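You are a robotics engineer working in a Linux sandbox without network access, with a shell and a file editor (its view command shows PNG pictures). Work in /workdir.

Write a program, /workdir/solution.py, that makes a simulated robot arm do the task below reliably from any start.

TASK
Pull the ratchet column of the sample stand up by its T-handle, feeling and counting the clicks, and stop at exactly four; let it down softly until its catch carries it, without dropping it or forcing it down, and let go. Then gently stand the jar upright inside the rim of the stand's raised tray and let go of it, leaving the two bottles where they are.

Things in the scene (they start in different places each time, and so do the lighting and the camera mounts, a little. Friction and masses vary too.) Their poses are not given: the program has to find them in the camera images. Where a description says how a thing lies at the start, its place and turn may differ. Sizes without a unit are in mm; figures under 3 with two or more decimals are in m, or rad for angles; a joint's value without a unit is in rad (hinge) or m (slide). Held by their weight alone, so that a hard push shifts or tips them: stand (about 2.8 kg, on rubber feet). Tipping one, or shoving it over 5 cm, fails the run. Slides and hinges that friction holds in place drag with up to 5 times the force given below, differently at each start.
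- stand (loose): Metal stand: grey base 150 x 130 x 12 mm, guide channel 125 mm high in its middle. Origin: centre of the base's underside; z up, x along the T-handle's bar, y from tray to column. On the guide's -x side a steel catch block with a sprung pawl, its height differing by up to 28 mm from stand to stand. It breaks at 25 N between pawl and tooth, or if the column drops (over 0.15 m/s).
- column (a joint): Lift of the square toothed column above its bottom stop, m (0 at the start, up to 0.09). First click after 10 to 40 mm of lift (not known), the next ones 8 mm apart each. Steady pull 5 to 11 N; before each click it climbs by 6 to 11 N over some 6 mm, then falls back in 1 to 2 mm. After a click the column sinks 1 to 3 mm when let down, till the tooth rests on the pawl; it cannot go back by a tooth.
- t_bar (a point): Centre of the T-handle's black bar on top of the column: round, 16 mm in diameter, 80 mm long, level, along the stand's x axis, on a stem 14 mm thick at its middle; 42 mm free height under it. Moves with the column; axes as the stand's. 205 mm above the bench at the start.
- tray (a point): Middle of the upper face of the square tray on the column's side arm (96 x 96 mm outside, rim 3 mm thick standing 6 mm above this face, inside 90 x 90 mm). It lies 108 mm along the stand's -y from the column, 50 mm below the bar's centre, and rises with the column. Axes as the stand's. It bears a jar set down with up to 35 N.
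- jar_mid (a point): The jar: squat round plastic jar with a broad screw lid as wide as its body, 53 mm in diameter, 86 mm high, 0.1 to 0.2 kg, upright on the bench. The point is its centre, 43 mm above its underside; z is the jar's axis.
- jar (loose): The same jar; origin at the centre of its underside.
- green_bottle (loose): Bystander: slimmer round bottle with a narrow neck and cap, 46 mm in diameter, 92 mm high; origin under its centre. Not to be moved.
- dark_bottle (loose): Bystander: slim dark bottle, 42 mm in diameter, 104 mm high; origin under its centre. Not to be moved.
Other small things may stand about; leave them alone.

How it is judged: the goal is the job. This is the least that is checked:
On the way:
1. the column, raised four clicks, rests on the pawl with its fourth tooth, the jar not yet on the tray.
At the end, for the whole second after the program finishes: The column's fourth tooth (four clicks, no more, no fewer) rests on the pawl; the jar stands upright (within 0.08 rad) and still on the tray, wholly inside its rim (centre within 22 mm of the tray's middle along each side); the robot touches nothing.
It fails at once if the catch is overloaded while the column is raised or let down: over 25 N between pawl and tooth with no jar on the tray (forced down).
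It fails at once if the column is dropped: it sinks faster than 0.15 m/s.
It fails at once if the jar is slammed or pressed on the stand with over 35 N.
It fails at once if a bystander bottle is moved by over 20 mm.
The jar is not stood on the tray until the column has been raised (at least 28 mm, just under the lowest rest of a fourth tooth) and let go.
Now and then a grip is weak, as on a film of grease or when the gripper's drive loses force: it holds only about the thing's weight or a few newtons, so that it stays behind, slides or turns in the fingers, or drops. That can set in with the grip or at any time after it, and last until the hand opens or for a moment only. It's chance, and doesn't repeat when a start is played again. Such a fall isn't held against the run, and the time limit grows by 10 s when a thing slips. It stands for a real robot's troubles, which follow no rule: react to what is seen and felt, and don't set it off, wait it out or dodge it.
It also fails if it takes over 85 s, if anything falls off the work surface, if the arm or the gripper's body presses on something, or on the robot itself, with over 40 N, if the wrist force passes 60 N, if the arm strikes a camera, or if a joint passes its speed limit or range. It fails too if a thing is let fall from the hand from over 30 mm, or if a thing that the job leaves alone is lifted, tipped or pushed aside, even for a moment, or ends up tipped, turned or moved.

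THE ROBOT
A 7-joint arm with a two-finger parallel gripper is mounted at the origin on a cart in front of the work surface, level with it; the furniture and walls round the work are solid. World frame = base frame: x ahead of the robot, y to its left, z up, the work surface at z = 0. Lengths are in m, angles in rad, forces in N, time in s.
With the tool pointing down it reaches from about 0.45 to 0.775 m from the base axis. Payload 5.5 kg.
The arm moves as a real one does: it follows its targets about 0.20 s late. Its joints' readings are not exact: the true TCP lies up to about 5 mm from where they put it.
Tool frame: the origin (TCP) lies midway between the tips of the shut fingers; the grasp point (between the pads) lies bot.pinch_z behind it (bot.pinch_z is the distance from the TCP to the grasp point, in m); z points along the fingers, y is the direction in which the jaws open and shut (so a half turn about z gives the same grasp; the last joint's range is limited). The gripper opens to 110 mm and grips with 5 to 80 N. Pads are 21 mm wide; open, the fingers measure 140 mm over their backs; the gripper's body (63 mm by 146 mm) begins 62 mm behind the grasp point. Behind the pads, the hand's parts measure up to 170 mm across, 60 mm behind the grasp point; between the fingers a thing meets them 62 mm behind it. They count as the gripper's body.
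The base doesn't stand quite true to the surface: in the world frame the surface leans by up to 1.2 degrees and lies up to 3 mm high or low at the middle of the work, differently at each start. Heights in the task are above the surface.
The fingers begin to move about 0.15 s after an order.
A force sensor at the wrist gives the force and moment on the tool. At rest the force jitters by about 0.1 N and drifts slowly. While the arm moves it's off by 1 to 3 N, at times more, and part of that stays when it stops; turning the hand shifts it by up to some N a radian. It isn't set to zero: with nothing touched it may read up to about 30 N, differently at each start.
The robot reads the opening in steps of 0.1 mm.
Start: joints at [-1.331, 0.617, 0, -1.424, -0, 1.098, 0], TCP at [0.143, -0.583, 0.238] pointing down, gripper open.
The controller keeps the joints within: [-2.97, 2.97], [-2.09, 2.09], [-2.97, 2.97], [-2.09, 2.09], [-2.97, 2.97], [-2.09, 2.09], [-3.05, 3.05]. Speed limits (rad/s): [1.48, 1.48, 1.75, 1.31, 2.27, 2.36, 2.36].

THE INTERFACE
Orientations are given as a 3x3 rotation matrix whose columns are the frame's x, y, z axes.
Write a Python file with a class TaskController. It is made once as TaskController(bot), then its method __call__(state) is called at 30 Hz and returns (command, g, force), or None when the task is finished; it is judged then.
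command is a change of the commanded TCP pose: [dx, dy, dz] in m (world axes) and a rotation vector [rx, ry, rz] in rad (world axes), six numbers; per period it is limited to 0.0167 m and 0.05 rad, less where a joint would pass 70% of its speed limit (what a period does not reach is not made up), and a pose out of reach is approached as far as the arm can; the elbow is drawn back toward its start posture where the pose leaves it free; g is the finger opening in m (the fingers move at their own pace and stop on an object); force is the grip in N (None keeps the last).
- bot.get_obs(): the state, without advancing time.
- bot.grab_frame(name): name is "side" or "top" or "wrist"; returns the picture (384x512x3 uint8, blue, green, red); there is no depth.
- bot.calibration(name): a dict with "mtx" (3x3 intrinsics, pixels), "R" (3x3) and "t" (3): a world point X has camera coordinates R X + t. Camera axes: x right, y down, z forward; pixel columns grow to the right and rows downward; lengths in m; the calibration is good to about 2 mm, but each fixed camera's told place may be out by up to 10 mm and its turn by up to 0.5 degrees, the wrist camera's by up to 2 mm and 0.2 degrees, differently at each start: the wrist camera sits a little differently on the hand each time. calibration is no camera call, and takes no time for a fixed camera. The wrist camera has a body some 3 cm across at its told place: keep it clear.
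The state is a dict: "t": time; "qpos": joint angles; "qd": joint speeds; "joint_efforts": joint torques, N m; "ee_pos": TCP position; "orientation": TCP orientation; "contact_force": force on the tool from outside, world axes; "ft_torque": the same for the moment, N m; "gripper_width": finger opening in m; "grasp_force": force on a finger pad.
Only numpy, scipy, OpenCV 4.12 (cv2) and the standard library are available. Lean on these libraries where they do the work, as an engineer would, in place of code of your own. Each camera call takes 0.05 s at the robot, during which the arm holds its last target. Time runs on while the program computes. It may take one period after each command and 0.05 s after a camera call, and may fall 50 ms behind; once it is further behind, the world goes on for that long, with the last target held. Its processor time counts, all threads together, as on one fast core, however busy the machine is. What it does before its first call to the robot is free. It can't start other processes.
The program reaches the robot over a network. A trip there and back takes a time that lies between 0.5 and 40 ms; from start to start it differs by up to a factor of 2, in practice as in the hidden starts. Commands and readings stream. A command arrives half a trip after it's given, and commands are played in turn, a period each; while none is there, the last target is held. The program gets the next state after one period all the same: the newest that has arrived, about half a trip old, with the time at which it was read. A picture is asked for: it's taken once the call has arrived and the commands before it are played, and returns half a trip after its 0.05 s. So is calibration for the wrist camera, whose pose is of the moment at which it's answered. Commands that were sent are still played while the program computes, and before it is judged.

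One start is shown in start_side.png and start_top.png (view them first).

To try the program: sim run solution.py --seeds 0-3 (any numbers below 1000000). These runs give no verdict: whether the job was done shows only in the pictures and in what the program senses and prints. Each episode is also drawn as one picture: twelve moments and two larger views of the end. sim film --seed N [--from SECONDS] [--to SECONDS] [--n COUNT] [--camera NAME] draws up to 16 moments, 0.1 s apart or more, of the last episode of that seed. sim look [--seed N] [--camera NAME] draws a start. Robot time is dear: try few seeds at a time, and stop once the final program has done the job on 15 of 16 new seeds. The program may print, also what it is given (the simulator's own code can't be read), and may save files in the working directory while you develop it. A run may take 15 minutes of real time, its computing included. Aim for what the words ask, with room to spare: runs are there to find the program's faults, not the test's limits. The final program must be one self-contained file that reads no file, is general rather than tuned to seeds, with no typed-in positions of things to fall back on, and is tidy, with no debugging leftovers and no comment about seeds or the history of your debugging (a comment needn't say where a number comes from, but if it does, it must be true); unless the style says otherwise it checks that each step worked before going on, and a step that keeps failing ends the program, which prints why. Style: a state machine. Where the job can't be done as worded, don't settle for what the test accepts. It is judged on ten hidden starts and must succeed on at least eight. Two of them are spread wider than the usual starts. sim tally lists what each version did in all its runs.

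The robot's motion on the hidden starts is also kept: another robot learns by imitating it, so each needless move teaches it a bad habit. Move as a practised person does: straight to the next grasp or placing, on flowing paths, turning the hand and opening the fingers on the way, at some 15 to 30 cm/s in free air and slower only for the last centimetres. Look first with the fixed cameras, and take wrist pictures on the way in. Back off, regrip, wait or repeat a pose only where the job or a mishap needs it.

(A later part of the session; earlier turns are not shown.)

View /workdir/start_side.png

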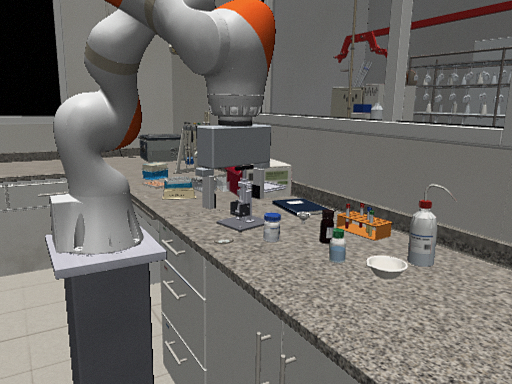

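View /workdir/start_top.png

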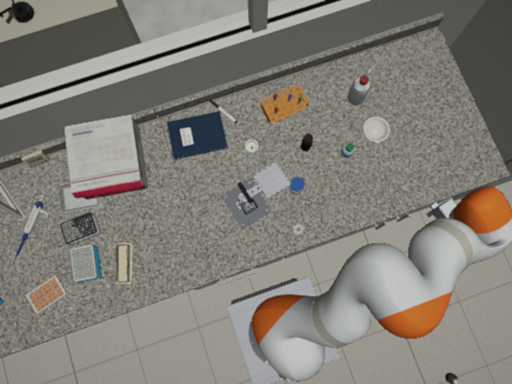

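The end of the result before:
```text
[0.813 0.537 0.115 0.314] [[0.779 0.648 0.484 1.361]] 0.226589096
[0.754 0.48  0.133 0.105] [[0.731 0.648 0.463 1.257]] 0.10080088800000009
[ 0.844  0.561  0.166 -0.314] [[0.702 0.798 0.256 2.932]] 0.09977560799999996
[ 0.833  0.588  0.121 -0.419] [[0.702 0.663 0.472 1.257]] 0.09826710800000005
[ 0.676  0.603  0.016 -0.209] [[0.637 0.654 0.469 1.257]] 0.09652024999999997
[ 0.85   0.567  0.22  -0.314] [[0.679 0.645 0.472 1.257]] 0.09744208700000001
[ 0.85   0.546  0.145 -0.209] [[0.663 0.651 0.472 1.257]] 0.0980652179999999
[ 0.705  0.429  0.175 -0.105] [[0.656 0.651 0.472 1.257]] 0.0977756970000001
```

```bash
cd /workdir; sed '/^if __name__/,$d' topv.py > ex.py; cat >> ex.py <<'E'
import pickle,time
from scipy.spatial.transform import Rotation as Rot
def down(yaw):
    c,s=np.cos(yaw),np.sin(yaw)
    return np.array([[-c,-s,0],[-s,c,0],[0,0,-1.]])
class TaskController:
    def __init__(s,bot):
        s.bot=bot;s.g=s.run();s.log=[];s.pics=[]
    def __call__(s,st):
        s.st=st
        r=next(s.g,None)
        s.log.append((st,None if r is None else s.p.copy()))
        if r is None: pickle.dump((s.log,s.pics),open('/workdir/data/ex_%d.pkl'%(time.time()*1000%1e9),'wb'))
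        return r
    def pic(s,n):
        t0=s.bot.get_obs()['t'];im=s.bot.grab_frame(n);o=s.bot.get_obs();c=s.bot.calibration(n)
        s.pics.append((n,im,c,t0,o,s.bot.get_obs()['t']));return im,c
    def go(s,p,yaw,T,pics=()):
        pol=lambda p,y:np.array([np.hypot(p[0],p[1]),np.arctan2(p[1],p[0]),p[2],y])
        a=pol(s.p,s.yaw);b=pol(p,yaw);n=int(T*30)
        for i in range(1,n+1):
            u=i/n;q=a+(b-a)*(u*u*(3-2*u))
            if any(int(k*n)==i for k in pics): s.pic('wrist')
            p=np.array([q[0]*np.cos(q[1]),q[0]*np.sin(q[1]),q[2]]);R=down(q[3])
            c=np.r_[p-s.p,Rot.from_matrix(R@s.R.T).as_rotvec()];s.p=p;s.R=R;s.yaw=q[3]
            yield c,.06,None
    def run(s):
        s.p=s.st['ee_pos'].copy();s.R=s.st['orientation'];s.yaw=np.arctan2(-s.R[0,1],s.R[1,1])
        im,c=s.pic('top');s.pic('wrist')
        b=[x for x in find_stand(im,c) if abs(x[3])<.9 and x[2]<.35][0]
        pv=plan_view(im,c,.086,.002).astype('f4');bl=cv2.blur(pv[...,0]-pv[...,2],(21,21));_,_,_,(cc,r)=cv2.minMaxLoc(bl)
        jar=(AREA[0]+r*.002,AREA[2]+cc*.002);print(b,jar)
        yield from s.go([b[1],b[2],.32],b[3],4,(.75,.85,.93))
        yield from s.go(s.p,b[3],.6);s.pic('wrist');s.pic('side')
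        yield from s.go([b[1],b[2],.25],b[3],.8,(.5,))
        yield from s.go(s.p,b[3],.6);s.pic('wrist')
        yield from s.go([b[1],b[2],.30],b[3],.6)
        yield from s.go([*jar,.26],-.4,2.5,(.75,))
        yield from s.go([*jar,.16],-.4,1,(.5,))
        yield from s.go(s.p,-.4,.6);s.pic('wrist')
E
time sim run ex.py --seeds 0-2; ls data pics
```

```text
seed 0: ran (13.09 s, 0.12 s of it while the program computed)
  peaks (forces smoothed over 0.04 s; joint_speed as a share of its limit): {'wrist_N': 3.02, 'joint_speed': 0.35}
  printed:
    (0.8327926993370056, 0.5880000000000001, 0.121, np.float64(-0.4188790204786391)) (0.512, -0.27)
seed 1: ran (13.13 s, 0.12 s of it while the program computed)
  peaks (forces smoothed over 0.04 s; joint_speed as a share of its limit): {'wrist_N': 2.82, 'joint_speed': 0.32}
  printed:
    (0.8126091957092285, 0.537, 0.11499999999999999, np.float64(0.3141592653589793)) (0.5660000000000001, -0.16000000000000003)
seed 2: ran (13.32 s, 0.11 s of it while the program computed)
  peaks (forces smoothed over 0.04 s; joint_speed as a share of its limit): {'wrist_N': 3.28, 'joint_speed': 0.36}
  printed:
    (0.8439425230026245, 0.5609999999999999, 0.16600000000000004, np.float64(-0.3141592653589793)) (0.608, -0.244)
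seed 0 drawn, picture: /workdir/pics/film_11_0.png
seed 1 drawn, picture: /workdir/pics/film_11_1.png
seed 2 drawn, picture: /workdir/pics/film_11_2.png
3 run
data:
cap_219535059.pkl
cap_219535259.pkl
cap_219535375.pkl
cap_219535465.pkl
cap_219539041.pkl
cap_219539270.pkl
cap_219539466.pkl
cap_219539538.pkl
ex_219643083.pkl
ex_219643589.pkl
ex_219644874.pkl

pics:
film_11_0.png
film_11_1.png
film_11_2.png
look_1.png
look_2.png
look_3.png

real	0m18.834s
user	0m0.025s
sys	0m0.005s
```

```bash
cd /workdir; cat > v2.py <<'E'
import pickle,glob,cv2,numpy as np
for k,f in enumerate(sorted(glob.glob('data/ex_*'))):
    log,pics=pickle.load(open(f,'rb'))
    W=[p for p in pics if p[0]=='wrist'][1:]
    cv2.imwrite('w%d.png'%k,np.vstack([np.hstack([p[1] for p in W[i:i+3]]) for i in (0,3,6)]))
    for n,im,c,t0,o,t1 in pics:
        if n=='wrist':
            print(round(t0,3),round(o['t'],3),round(t1,3),(o['orientation'].T@(-c['R'].T@c['t']-o['ee_pos'])*1000).round(2),o['ee_pos'].round(4))
    print(log[-1][0]['ee_pos']-log[-2][1], np.diff([l[0]['t'] for l in log])[85:110].round(3))
E
python3 v2.py; python3 -c "import matplotlib"
```

View /workdir/w0.png

View /workdir/pics/film_11_0.png

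```text
0.058 0.125 0.142 [ -66.04   -0.6  -138.06] [ 0.1425 -0.5829  0.2375]
3.233 3.3 3.317 [ -63.82    3.81 -138.47] [ 0.596  -0.0712  0.3027]
3.717 3.783 3.8 [ -64.2     2.53 -138.34] [0.5995 0.0303 0.3118]
4.1 4.167 4.183 [ -64.79    1.36 -138.23] [0.5943 0.0848 0.3167]
5.117 5.183 5.2 [ -66.03   -0.59 -138.04] [0.588 0.121 0.32 ]
5.633 5.7 5.717 [ -66.03   -0.58 -136.4 ] [0.5881 0.121  0.3047]
6.75 6.817 6.833 [ -66.03   -0.6  -138.05] [0.588 0.121 0.25 ]
9.267 9.333 9.35 [ -66.15   -4.02 -137.69] [ 0.5557 -0.1803  0.27  ]
10.483 10.55 10.567 [ -66.03   -0.6  -135.98] [ 0.5122 -0.27    0.2339]
11.7 11.767 11.783 [ -66.03   -0.58 -138.05] [ 0.512 -0.27   0.16 ]
[ 6.10919576e-06 -9.85215393e-06  5.39915996e-05] [0.033 0.033 0.033 0.033 0.117 0.033 0.033 0.033 0.033 0.033 0.033 0.033
 0.033 0.033 0.033 0.033 0.117 0.033 0.033 0.033 0.033 0.033 0.033 0.033
 0.033]
0.058 0.125 0.15 [ -66.03   -0.58 -138.05] [ 0.1425 -0.5829  0.2375]
3.242 3.308 3.325 [ -66.13    4.33 -138.48] [ 0.5563 -0.0629  0.3027]
3.725 3.792 3.817 [ -66.17    4.72 -138.5 ] [0.5533 0.0319 0.3118]
4.117 4.183 4.2 [ -66.11    1.67 -138.25] [0.5451 0.0821 0.3167]
5.133 5.2 5.225 [ -66.04   -0.59 -138.05] [0.537 0.115 0.32 ]
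5.658 5.725 5.742 [ -66.04   -0.61 -136.42] [0.5371 0.115  0.3047]
6.775 6.85 6.867 [ -66.03   -0.57 -138.04] [0.537 0.115 0.25 ]
9.3 9.367 9.383 [ -66.52   -3.37 -137.73] [ 0.5716 -0.0889  0.27  ]
10.517 10.583 10.608 [ -66.03   -0.61 -134.93] [ 0.5662 -0.16    0.2339]
11.742 11.808 11.825 [ -66.03   -0.59 -138.05] [ 0.566 -0.16   0.16 ]
[-7.64250952e-06 -1.62352763e-05  6.11535131e-05] [0.033 0.033 0.033 0.033 0.117 0.033 0.033 0.033 0.033 0.033 0.033 0.033
 0.033 0.033 0.033 0.033 0.125 0.033 0.033 0.033 0.033 0.033 0.033 0.033
 0.033]
0.067 0.142 0.167 [ -66.04   -0.6  -138.04] [ 0.1425 -0.5829  0.2375]
3.242 3.325 3.35 [ -63.79    3.88 -138.45] [ 0.5875 -0.0281  0.3029]
3.75 3.833 3.858 [ -63.33    4.05 -138.5 ] [0.5816 0.076  0.312 ]
4.158 4.233 4.258 [ -64.18    2.37 -138.33] [0.5711 0.1297 0.3167]
5.192 5.275 5.3 [ -66.04   -0.6  -138.06] [0.561 0.166 0.32 ]
5.742 5.817 5.842 [ -66.04   -0.6  -135.59] [0.5611 0.166  0.3047]
6.875 6.95 6.983 [ -66.04   -0.6  -138.06] [0.561 0.166 0.25 ]
9.417 9.5 9.525 [ -67.17   -4.06 -137.73] [ 0.6229 -0.1379  0.2698]
10.658 10.742 10.767 [ -66.02   -0.61 -134.97] [ 0.6082 -0.244   0.2329]
11.9 11.975 12.008 [ -66.04   -0.61 -138.06] [ 0.608 -0.244  0.16 ]
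[-7.78178341e-06 -2.23139169e-06  6.53183818e-05] [0.033 0.033 0.033 0.033 0.142 0.033 0.033 0.033 0.033 0.033 0.033 0.033
 0.033 0.033 0.033 0.033 0.142 0.033 0.033 0.033 0.033 0.033 0.033 0.033
 0.033]
Traceback (most recent call last):
  File "<string>", line 1, in <module>
    import matplotlib
ModuleNotFoundError: No module named 'matplotlib'
```

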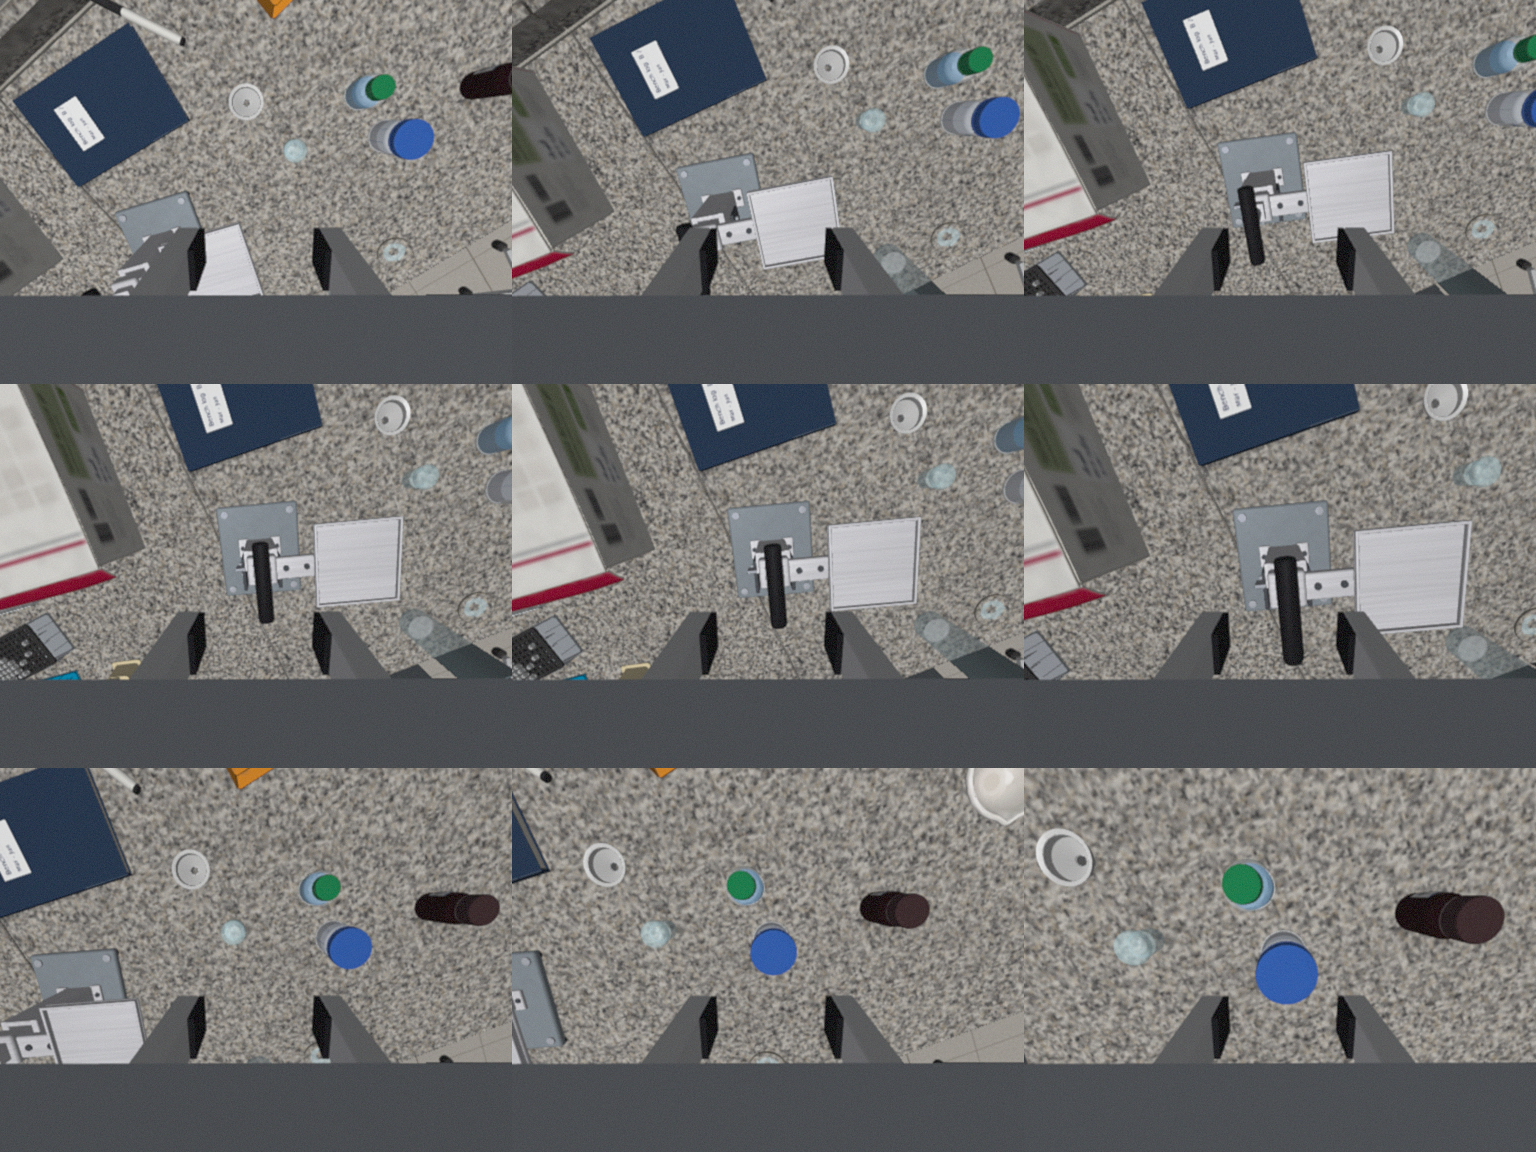

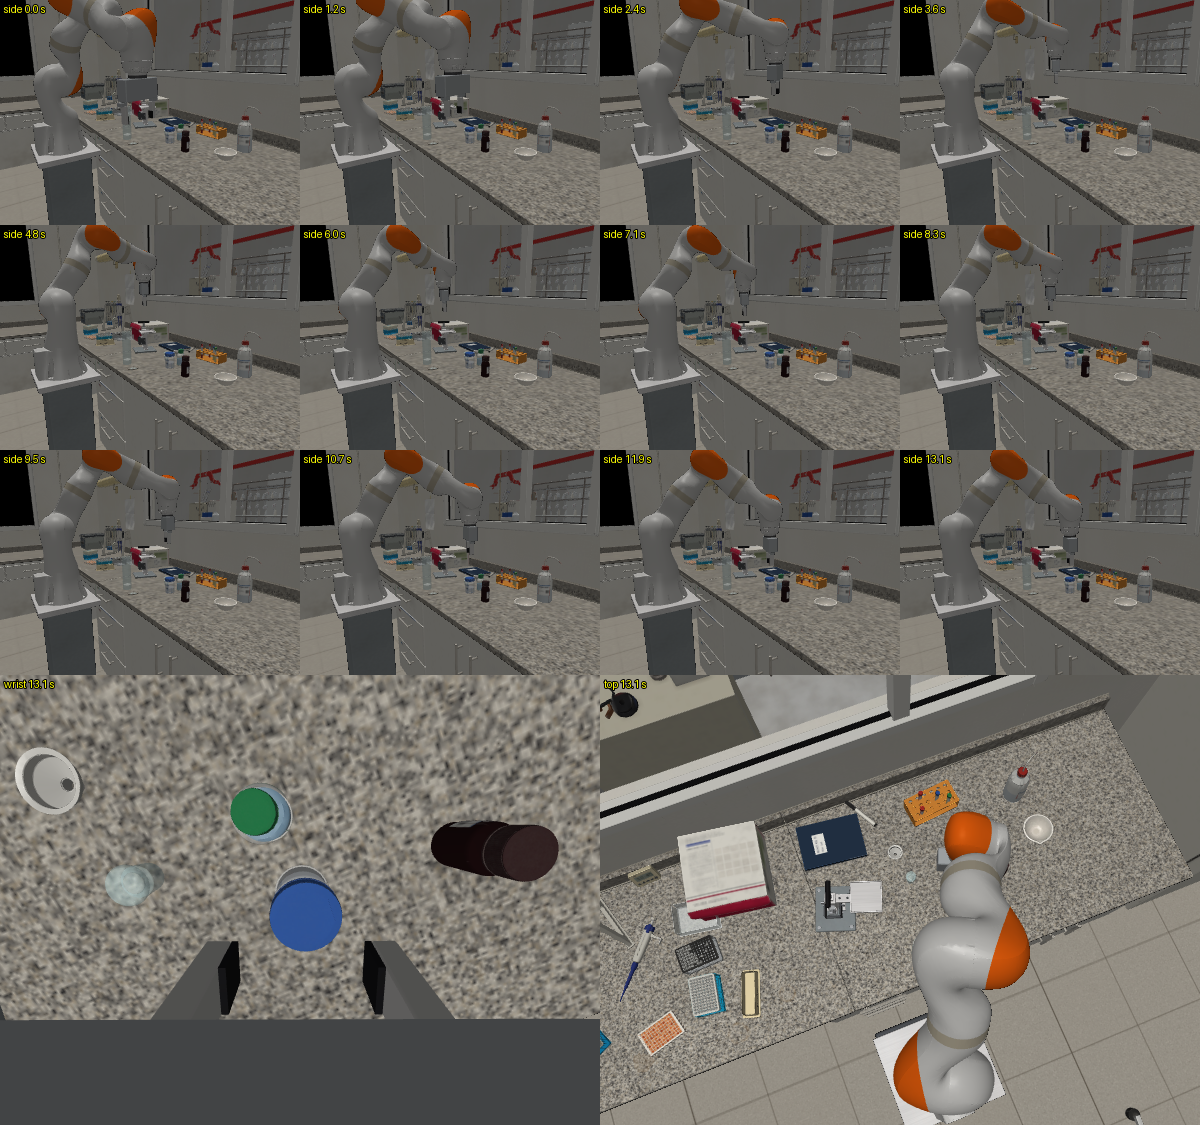

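```bash
cd /workdir; cat > v3.py <<'E'
import pickle,glob,cv2,numpy as np
R=[]
for k,f in enumerate(sorted(glob.glob('data/ex_*'))):
    log,pics=pickle.load(open(f,'rb'))
    W=[p for p in pics if p[0]=='wrist'][1:]
    R.append(np.hstack([cv2.resize(W[5][1][110:310,170:480],None,fx=3,fy=3,interpolation=cv2.INTER_CUBIC),cv2.resize(W[8][1][110:310,170:350],None,fx=3,fy=3,interpolation=cv2.INTER_CUBIC)]))
cv2.imwrite('t.png',np.vstack(R))
E
python3 v3.py
```

View /workdir/t.png

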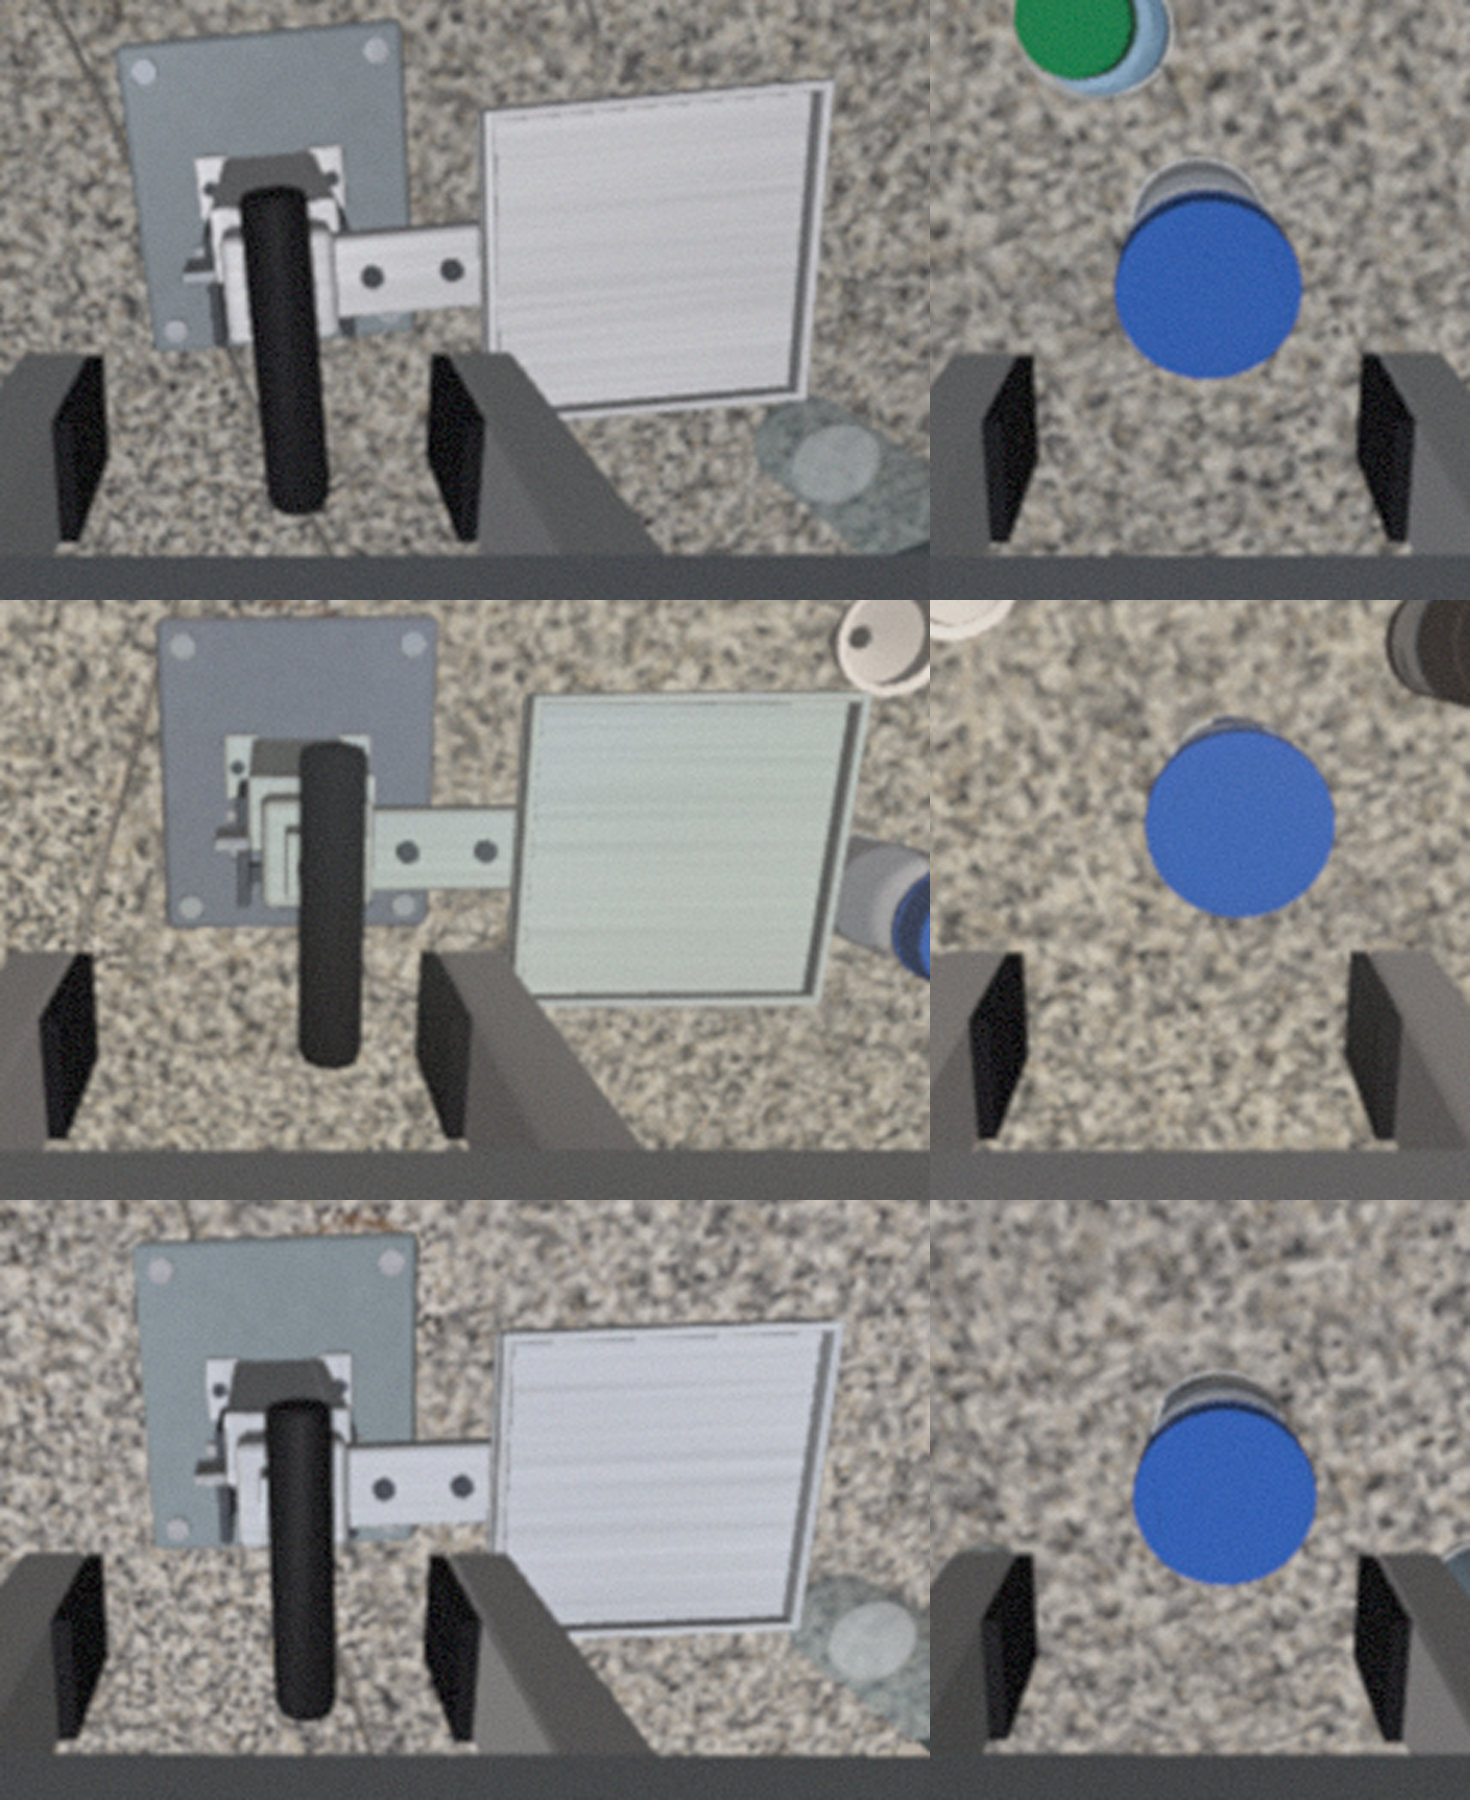

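```bash
cd /workdir; cat > part_vision.py <<'E'
"""Raise the sample stand's ratchet column by four clicks, then stand the jar on its tray.

The top camera finds the things roughly, the wrist camera refines them on the way in.
Clicks are felt with the wrist force sensor, and each one is confirmed with a wrist
picture, because a slipping grip lets the force fall just as a click does.
"""
from collections import deque, namedtuple

import cv2
import numpy as np
from scipy.optimize import least_squares
from scipy.spatial.transform import Rotation

DT = 1 / 30
UP = np.array([0.0, 0.0, 1.0])

# The things (m).
BAR_Z, BAR_RADIUS, BAR_HALF = 0.205, 0.008, 0.040
TRAY_Y, TRAY_DROP, TRAY_HALF, TRAY_INNER, RIM = -0.108, 0.050, 0.048, 0.045, 0.006
PITCH, CLICKS, FIRST_CLICK_MAX = 0.008, 4, 0.040
JAR_RADIUS, JAR_HEIGHT = 0.0265, 0.086
BOTTLE_RADIUS = 0.023

# The part of the bench that is searched: x from, x to, y from, y to.
BENCH = (0.30, 0.86, -0.66, 0.56)


# ---------------------------------------------------------------- geometry

def turn(yaw):
    """Rotation about the vertical."""
    c, s = np.cos(yaw), np.sin(yaw)
    return np.array([[c, -s, 0], [s, c, 0], [0, 0, 1.0]])


def hand_down(yaw):
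    """Tool orientation pointing down, jaws along the y axis of turn(yaw)."""
    return turn(yaw) @ np.diag([-1.0, 1.0, -1.0])


def wrap(angle, period=2 * np.pi):
    return (angle + period / 2) % period - period / 2


class View:
    """A picture with its camera pose and a mask of the pixels that the hand leaves free."""

    def __init__(self, image, mtx, R, t, free=None):
        self.image = image.astype(np.float32)
        self.grey = self.image.max(axis=2)
        self.mtx, self.R, self.t = mtx, R, t
        self.centre = -R.T @ t
        self.free = np.ones(self.grey.shape, np.float32) if free is None else free

    def project(self, points):
        p = (points @ self.R.T + self.t) @ self.mtx.T
        return p[..., :2] / p[..., 2:]

    def on_level(self, pixels, z):
        """The points at height z that are seen at these pixels."""
        rays = np.c_[pixels, np.ones(len(pixels))] @ np.linalg.inv(self.mtx).T @ self.R
        return self.centre + rays * ((z - self.centre[2]) / rays[:, 2:])

    def plan(self, layer, area, z, res):
        """A layer of the picture redrawn on the level z; rows run along x, columns along y."""
        x0, x1, y0, y1 = area
        to_world = np.array([[0, res, x0], [res, 0, y0], [0, 0, z]])
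        H = self.mtx @ (self.R @ to_world + np.outer(self.t, UP))
        size = (int((y1 - y0) / res), int((x1 - x0) / res))
        return cv2.warpPerspective(layer, H, size, flags=cv2.INTER_LINEAR | cv2.WARP_INVERSE_MAP)


def sample(layer, pixels):
    flat = pixels.reshape(-1, pixels.shape[-2], 2).astype(np.float32)
    return cv2.remap(layer, flat, None, cv2.INTER_LINEAR).reshape(pixels.shape[:-1])


def around(point, reach):
    return (point[0] - reach, point[0] + reach, point[1] - reach, point[1] + reach)


def hand_mask(mtx, R, t, width, shape):
    """1 where the hand does not hide the scene; R, t take tool to camera coordinates."""
    free = np.ones(shape, np.float32)
    parts = [[(x, y, -0.0745) for x in (-0.033, 0.03) for y in (-0.09, 0.09)]]
    for side in (-1, 1):
        parts.append([(x, side * (width / 2 + y), z) for x in (-0.014, 0.014)
                      for y in (-0.002, 0.019) for z in (0.002, -0.0745)])
    for corners in parts:
        p = (np.array(corners) @ R.T + t) @ mtx.T
        cv2.fillConvexPoly(free, cv2.convexHull(np.int32(p[:, :2] / p[:, 2:])), 0)
    return free


# ---------------------------------------------------------------- seeing the stand
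# A stand pose is (x, y, z of the bar's centre, yaw).

def stand_candidates(view, area, bar_z, yaws, res=0.003):
    """Poses at which a black bar has a bright, smooth square beside it, the best first."""
    grey = view.plan(view.grey, area, bar_z, res)
    free = view.plan(view.free, area, bar_z, res)
    level = np.median(grey[free > 0.5])
    dark = np.clip((0.75 * level - grey) / (0.4 * level), 0, 1) * free
    tray = view.plan(view.grey, area, bar_z - TRAY_DROP, res)
    box = (int(0.057 / res),) * 2
    mean = cv2.blur(tray, box)
    spread = np.sqrt(np.maximum(cv2.blur(tray * tray, box) - mean * mean, 0))
    smooth = np.clip((mean / level - 0.7) / 0.3, 0, 1) * np.clip(1.3 - spread / (0.1 * mean + 1), 0, 1)

    n = int(0.054 / res)
    X, Y = np.mgrid[-n:n + 1, -n:n + 1] * res
    found = []
    for yaw in yaws:
        c, s = np.cos(yaw), np.sin(yaw)
        u, v = np.abs(X * c + Y * s), np.abs(Y * c - X * s)
        core = (u < BAR_HALF) & (v < 0.007)
        halo = (u < 0.052) & (v < 0.022) & ~((u < 0.043) & (v < 0.011))
        bar = cv2.filter2D(dark, -1, np.float32(core / core.sum() - halo / halo.sum()))
        shift = np.float32([[1, 0, TRAY_Y * c / res], [0, 1, -TRAY_Y * s / res]])
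        beside = cv2.warpAffine(smooth, shift, smooth.shape[::-1], flags=cv2.WARP_INVERSE_MAP)
        _, score, _, (col, row) = cv2.minMaxLoc(bar * beside)
        found.append((score, area[0] + row * res, area[2] + col * res, yaw))
    poses = []
    for score, x, y, yaw in sorted(found, reverse=True):
        if score > 0.2 and all(np.hypot(x - p[0], y - p[1]) > 0.03 or abs(wrap(yaw - p[3])) > 0.5
                               for p in poses):
            poses.append(np.array([x, y, bar_z, yaw]))
    return poses


def stand_edges(eye):
    """Short edges of bar and tray as seen from eye, all in the bar's frame.

    Rows: start, end, and a direction across the edge that leads from dark to bright.
    """
    edges = []

    def add(a, b, bright, pieces):
        marks = np.linspace(a, b, pieces + 1)
        edges.extend((p, q, bright) for p, q in zip(marks[:-1], marks[1:]))

    ex = np.array([1.0, 0, 0])
    bearing = np.arctan2(eye[2], eye[1])
    half_angle = np.arccos(BAR_RADIUS / np.hypot(eye[1], eye[2]))
    for side in (-1, 1):
        out = np.array([0, np.cos(bearing + side * half_angle), np.sin(bearing + side * half_angle)])
        add(BAR_RADIUS * out - 0.035 * ex, BAR_RADIUS * out + 0.035 * ex, out, 4)

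    middle = np.array([0, TRAY_Y, -TRAY_DROP])
    for quarter in range(4):
        out, along, _ = turn(quarter * np.pi / 2).T
        reach = 0.040 * along
        offset = (eye - middle) @ out
        slant = RIM / (eye[2] - middle[2])
        if (TRAY_INNER - offset) * slant > 0.0015:      # the rim's shaded inner wall shows
            foot = middle + TRAY_INNER * out
            add(foot - reach, foot + reach, -out, 4)
            add(foot + RIM * UP - reach, foot + RIM * UP + reach, out, 4)
        else:
            lip = middle + TRAY_HALF * out + RIM * UP
            add(lip - reach, lip + reach, -out, 4)
    return np.array(edges)


def fit_stand(view, pose, searches=(6, 3, 2), free_z=True):
    """Fit the outline of bar and tray to the picture; returns the pose and the share of edges met."""
    pose = np.array(pose, float)
    active = [0, 1, 2, 3] if free_z else [0, 1, 3]
    for search in searches:
        R = turn(pose[3])
        edges = stand_edges((view.centre - pose[:3]) @ R)
        a, b, bright = (edges[:, i] @ R.T for i in range(3))
        pa, pb = view.project(a + pose[:3]), view.project(b + pose[:3])
        normal = (pb - pa)[:, ::-1] * (1, -1)
        normal /= np.linalg.norm(normal, axis=1, keepdims=True)
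        lit = view.project(a + 0.001 * bright + pose[:3]) - pa
        normal *= np.sign((lit * normal).sum(axis=1, keepdims=True))

        steps = np.arange(-search - 1, search + 1.1, 0.5)
        along = pa[:, None] + np.linspace(0, 1, 12)[:, None] * (pb - pa)[:, None]
        pixels = along[:, :, None] + steps[:, None] * normal[:, None, None]
        profile = sample(view.grey, pixels).mean(axis=1)
        slope = (profile[:, 2:] - profile[:, :-2]) / (profile.mean(axis=1, keepdims=True) + 10)
        peak = slope[:, 1:-1].argmax(axis=1) + 1
        left, top, right = (slope[np.arange(len(peak)), peak + k] for k in (-1, 0, 1))
        nudge = np.clip(0.5 * (right - left) / np.maximum(2 * top - left - right, 1e-6), -1, 1)
        target = (pa + pb) / 2 + (steps[peak + 1] + 0.5 * nudge)[:, None] * normal
        shown = sample(view.free, pixels).min(axis=(1, 2)) > 0.99
        used = shown & (top > 0.04)
        if used.sum() < 12:
            return pose, 0.0

        middles = edges[used, :2].mean(axis=1)

        def misfit(values):
            trial = pose.copy()
            trial[active] = values
            seen = view.project(middles @ turn(trial[3]).T + trial[:3])
            return ((seen - target[used]) * normal[used]).sum(axis=1)

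        fit = least_squares(misfit, pose[active], loss="soft_l1", f_scale=0.4, max_nfev=10,
                            x_scale=np.array([0.001, 0.001, 0.001, 0.02])[active], xtol=1e-4, ftol=1e-3)
        pose[active] = fit.x
    return pose, (np.abs(fit.fun) < 1.0).sum() / shown.sum()

E
cat > t1.py <<'E'
from part_vision import *
import pickle,glob,time
np.set_printoptions(suppress=True,linewidth=160)
def draw(v,pose):
    im=cv2.resize(np.uint8(v.image*(.6+.4*v.free[...,None])),None,fx=2,fy=2,interpolation=cv2.INTER_CUBIC)
    R=turn(pose[3]);e=stand_edges((v.centre-pose[:3])@R)
    for a,b,_ in e:
        p=v.project(np.array([a,b])@R.T+pose[:3])*2+.5
        cv2.line(im,tuple(np.int32(p[0]*16)),tuple(np.int32(p[1]*16)),(0,0,255),1,cv2.LINE_AA,4)
    return im
if __name__=='__main__':
  for f in sorted(glob.glob('data/cap_*')):
    d=pickle.load(open(f,'rb'));im,c=d['top'];v=View(im,c['mtx'],c['R'],c['t']);t=time.process_time()
    for p in stand_candidates(v,BENCH,BAR_Z,np.radians(np.arange(-180,180,8)))[:4]:
        q,s=fit_stand(v,p,(2,1),False);print(q.round(3),round(s,2),end=' | ')
    print(time.process_time()-t)
  O=[]
  for f in sorted(glob.glob('data/ex_*')):
    log,pics=pickle.load(open(f,'rb'))
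    W=[p for p in pics if p[0]=='wrist'];c=W[0][2];o=W[0][4]
    Rh=c['R']@o['orientation'];th=c['R']@o['ee_pos']+c['t']
    fin=W[6][4]['ee_pos'];Rf=W[6][4]['orientation'];yaw=np.arctan2(-Rf[0,1],Rf[1,1])
    for n,im,c,t0,o,t1 in W[2:7]:
        s0=[l[0] for l in log if l[0]['t']==t0][0]
        for nm,s in(('t0',s0),('o',o)):
            R=Rh@s['orientation'].T;v=View(im,c['mtx'],R,th-R@s['ee_pos'],hand_mask(c['mtx'],Rh,th,s['gripper_width'],im.shape[:2]))
            t=time.process_time()
            ps=stand_candidates(v,around(fin,.18),BAR_Z,yaw+np.radians([-10,-5,0,5,10]),.002)
            if not ps: print('none');continue
            q,sc=fit_stand(v,ps[0]);print(nm,round(t0,2),(ps[0]*1000).round(1),(q*1000).round(1),round(sc,2),round(time.process_time()-t,3))
        if t0>3.9:O.append(draw(v,q))
cv2.imwrite('t.png',np.vstack([np.hstack([O[i][150:650,250:1000],O[i+3][150:650,250:1000]]) for i in(0,4,8)])) if __name__=='__main__' else 0
E
python3 t1.py
```

View /workdir/t.png

```text
[0.535 0.114 0.205 0.32 ] 0.92 | [ 0.535  0.115  0.205 -2.858] 0.33 | [ 0.834 -0.38   0.205 -1.602] 0.38 | [0.525 0.11  0.205 0.404] 0.79 | 0.15253567899999987
[0.479 0.132 0.205 0.051] 0.75 | [ 0.494  0.131  0.205 -3.032] 0.54 | [0.783 0.246 0.205 3.002] 0.0 | [ 0.45  -0.259  0.205 -0.861] 0.0 | 0.13780974300000004
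[ 0.559  0.168  0.205 -0.286] 0.79 | [0.792 0.258 0.205 3.002] 0.0 | [ 0.857  0.202  0.205 -1.647] 0.5 | [0.567 0.165 0.205 2.818] 0.5 | 0.1392251929999999
[ 0.587  0.122  0.205 -0.352] 0.82 | [0.589 0.121 0.205 2.74 ] 0.43 | [ 0.461 -0.362  0.205 -0.757] 0.29 | [ 0.466 -0.373  0.205  2.28 ] 0.0 | 0.1392851340000001
[ 0.608  0.015  0.205 -0.158] 0.86 | [ 0.835 -0.406  0.205 -1.529] 0.47 | [ 0.566 -0.212  0.205  2.927] 0.25 | [ 0.83  -0.617  0.205 -1.551] 0.38 | 0.139335494
[ 0.569  0.22   0.205 -0.314] 0.88 | [0.774 0.258 0.205 3.002] 0.0 | [ 0.831 -0.387  0.205 -1.57 ] 0.5 | [ 0.831 -0.616  0.205 -1.588] 0.28 | 0.13608170200000003
[ 0.545  0.146  0.205 -0.185] 0.82 | [0.557 0.142 0.205 2.936] 0.0 | [ 0.783  0.258  0.205 -3.142] 0.0 | [ 0.852  0.523  0.205 -1.269] 0.32 | 0.13548401200000004
[ 0.432  0.173  0.205 -0.087] 1.0 | [0.446 0.171 0.205 3.061] 0.67 | [ 0.576 -0.31   0.205  2.355] 0.25 | [ 0.845  0.508  0.205 -1.348] 0.32 | 0.14041937399999993
none
none
t0 4.1 [ 584.   115.   205.  -331.6] [ 586.2  113.9  207.1 -332.5] 0.91 0.015
o 4.1 [ 586.   123.   205.  -331.6] [ 584.6  123.   208.  -323.3] 0.91 0.015
t0 5.12 [ 576.   119.   205.  -331.6] [ 576.6  119.3  207.2 -327.9] 1.0 0.014
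o 5.12 [ 576.   119.   205.  -331.6] [ 576.6  119.3  207.2 -327.9] 1.0 0.014
t0 5.63 [ 576.   119.   205.  -331.6] [ 576.5  119.3  208.6 -328. ] 1.0 0.015
o 5.63 [ 578.   119.   205.  -331.6] [ 576.5  119.3  202.6 -328.1] 1.0 0.014
t0 6.75 [ 584.   117.   205.  -331.6] [ 580.8  117.7  207.2 -327.8] 0.75 0.014
o 6.75 [ 584.   117.   205.  -331.6] [ 580.9  117.8  207.2 -327.8] 0.75 0.015
t0 3.73 [549.   97.  205.  314.1] [538.5  96.9 195.9 316.2] 0.6 0.015
o 3.73 [553.  113.  205.  314.1] [-71425.8 -25466.2    560.4  -1644.2] 0.0 0.015
t0 4.12 [543.   97.  205.  314.1] [541.   96.1 202.  321.3] 1.0 0.014
o 4.12 [541.  105.  205.  314.1] [539.  104.3 202.8 337.5] 1.0 0.015
t0 5.13 [543.   99.  205.  314.1] [541.1  98.  202.4 326.6] 1.0 0.014
o 5.13 [543.   99.  205.  314.1] [541.   98.  202.4 326.7] 1.0 0.014
t0 5.66 [543.   99.  205.  314.1] [541.   98.1 203.8 326. ] 1.0 0.014
o 5.66 [543.   99.  205.  314.1] [541.   98.1 197.8 326.1] 1.0 0.014
t0 6.78 [549.  101.  205.  314.1] [540.8  98.2 202.7 327.4] 1.0 0.016
o 6.78 [549.  101.  205.  314.1] [540.8  98.2 202.6 327.4] 1.0 0.016
none
none
t0 4.16 [ 563.   152.   205.  -314.2] [ 562.9  152.5  203.9 -282.1] 0.88 0.017
o 4.16 [ 559.   162.   205.  -314.2] [ 554.3  164.3  205.  -270. ] 0.96 0.017
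t0 5.19 [ 547.   160.   205.  -314.2] [ 545.4  160.   204.4 -277.5] 1.0 0.016
o 5.19 [ 547.   160.   205.  -314.2] [ 545.4  160.1  204.3 -277.4] 1.0 0.015
t0 5.74 [ 545.   160.   205.  -314.2] [ 545.3  160.1  206.1 -277.7] 1.0 0.015
o 5.74 [ 547.   160.   205.  -314.2] [ 545.3  160.1  199.4 -277.6] 1.0 0.015
t0 6.88 [ 555.   158.   205.  -226.9] [ 556.5  157.2  204.5 -277.9] 0.75 0.016
o 6.88 [ 555.   158.   205.  -226.9] [ 556.4  157.2  204.4 -277.8] 0.75 0.016
```

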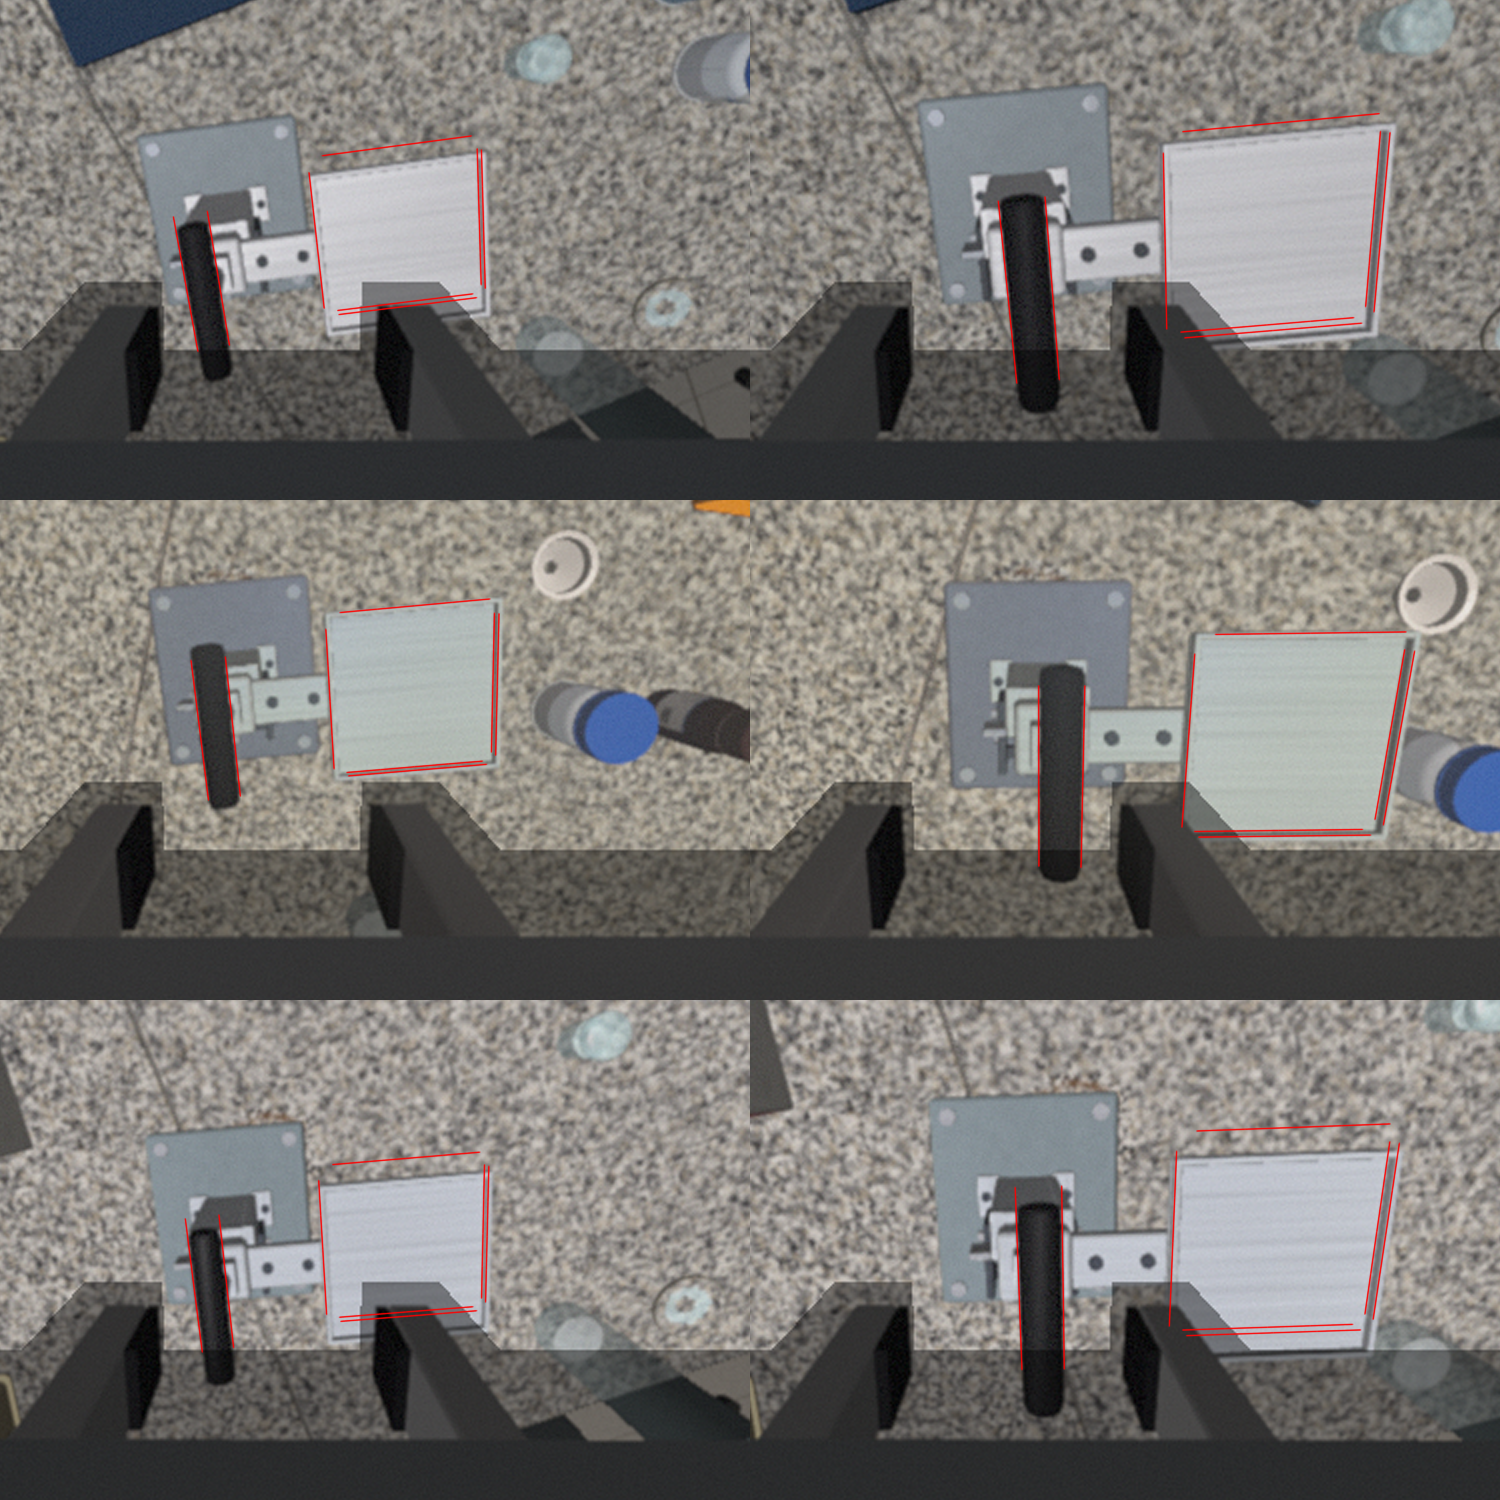

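```bash
cd /workdir; time (for s in $(seq 100 123); do sim look --seed $s --camera top; done) > looks.txt; python3 - <<'E'
import cv2,numpy as np
F=['start_top.png']+[l.split()[1] for l in open('/workdir/looks.txt')]
I=[cv2.resize(cv2.imread(f)[90:270,150:400],None,fx=1.5,fy=1.5,interpolation=cv2.INTER_CUBIC) for f in F]
cv2.imwrite('t.png',np.vstack([np.hstack(I[i:i+5]) for i in range(0,25,5)]))
E
```

View /workdir/t.png

```text

real	0m42.223s
user	0m0.524s
sys	0m0.135s
```

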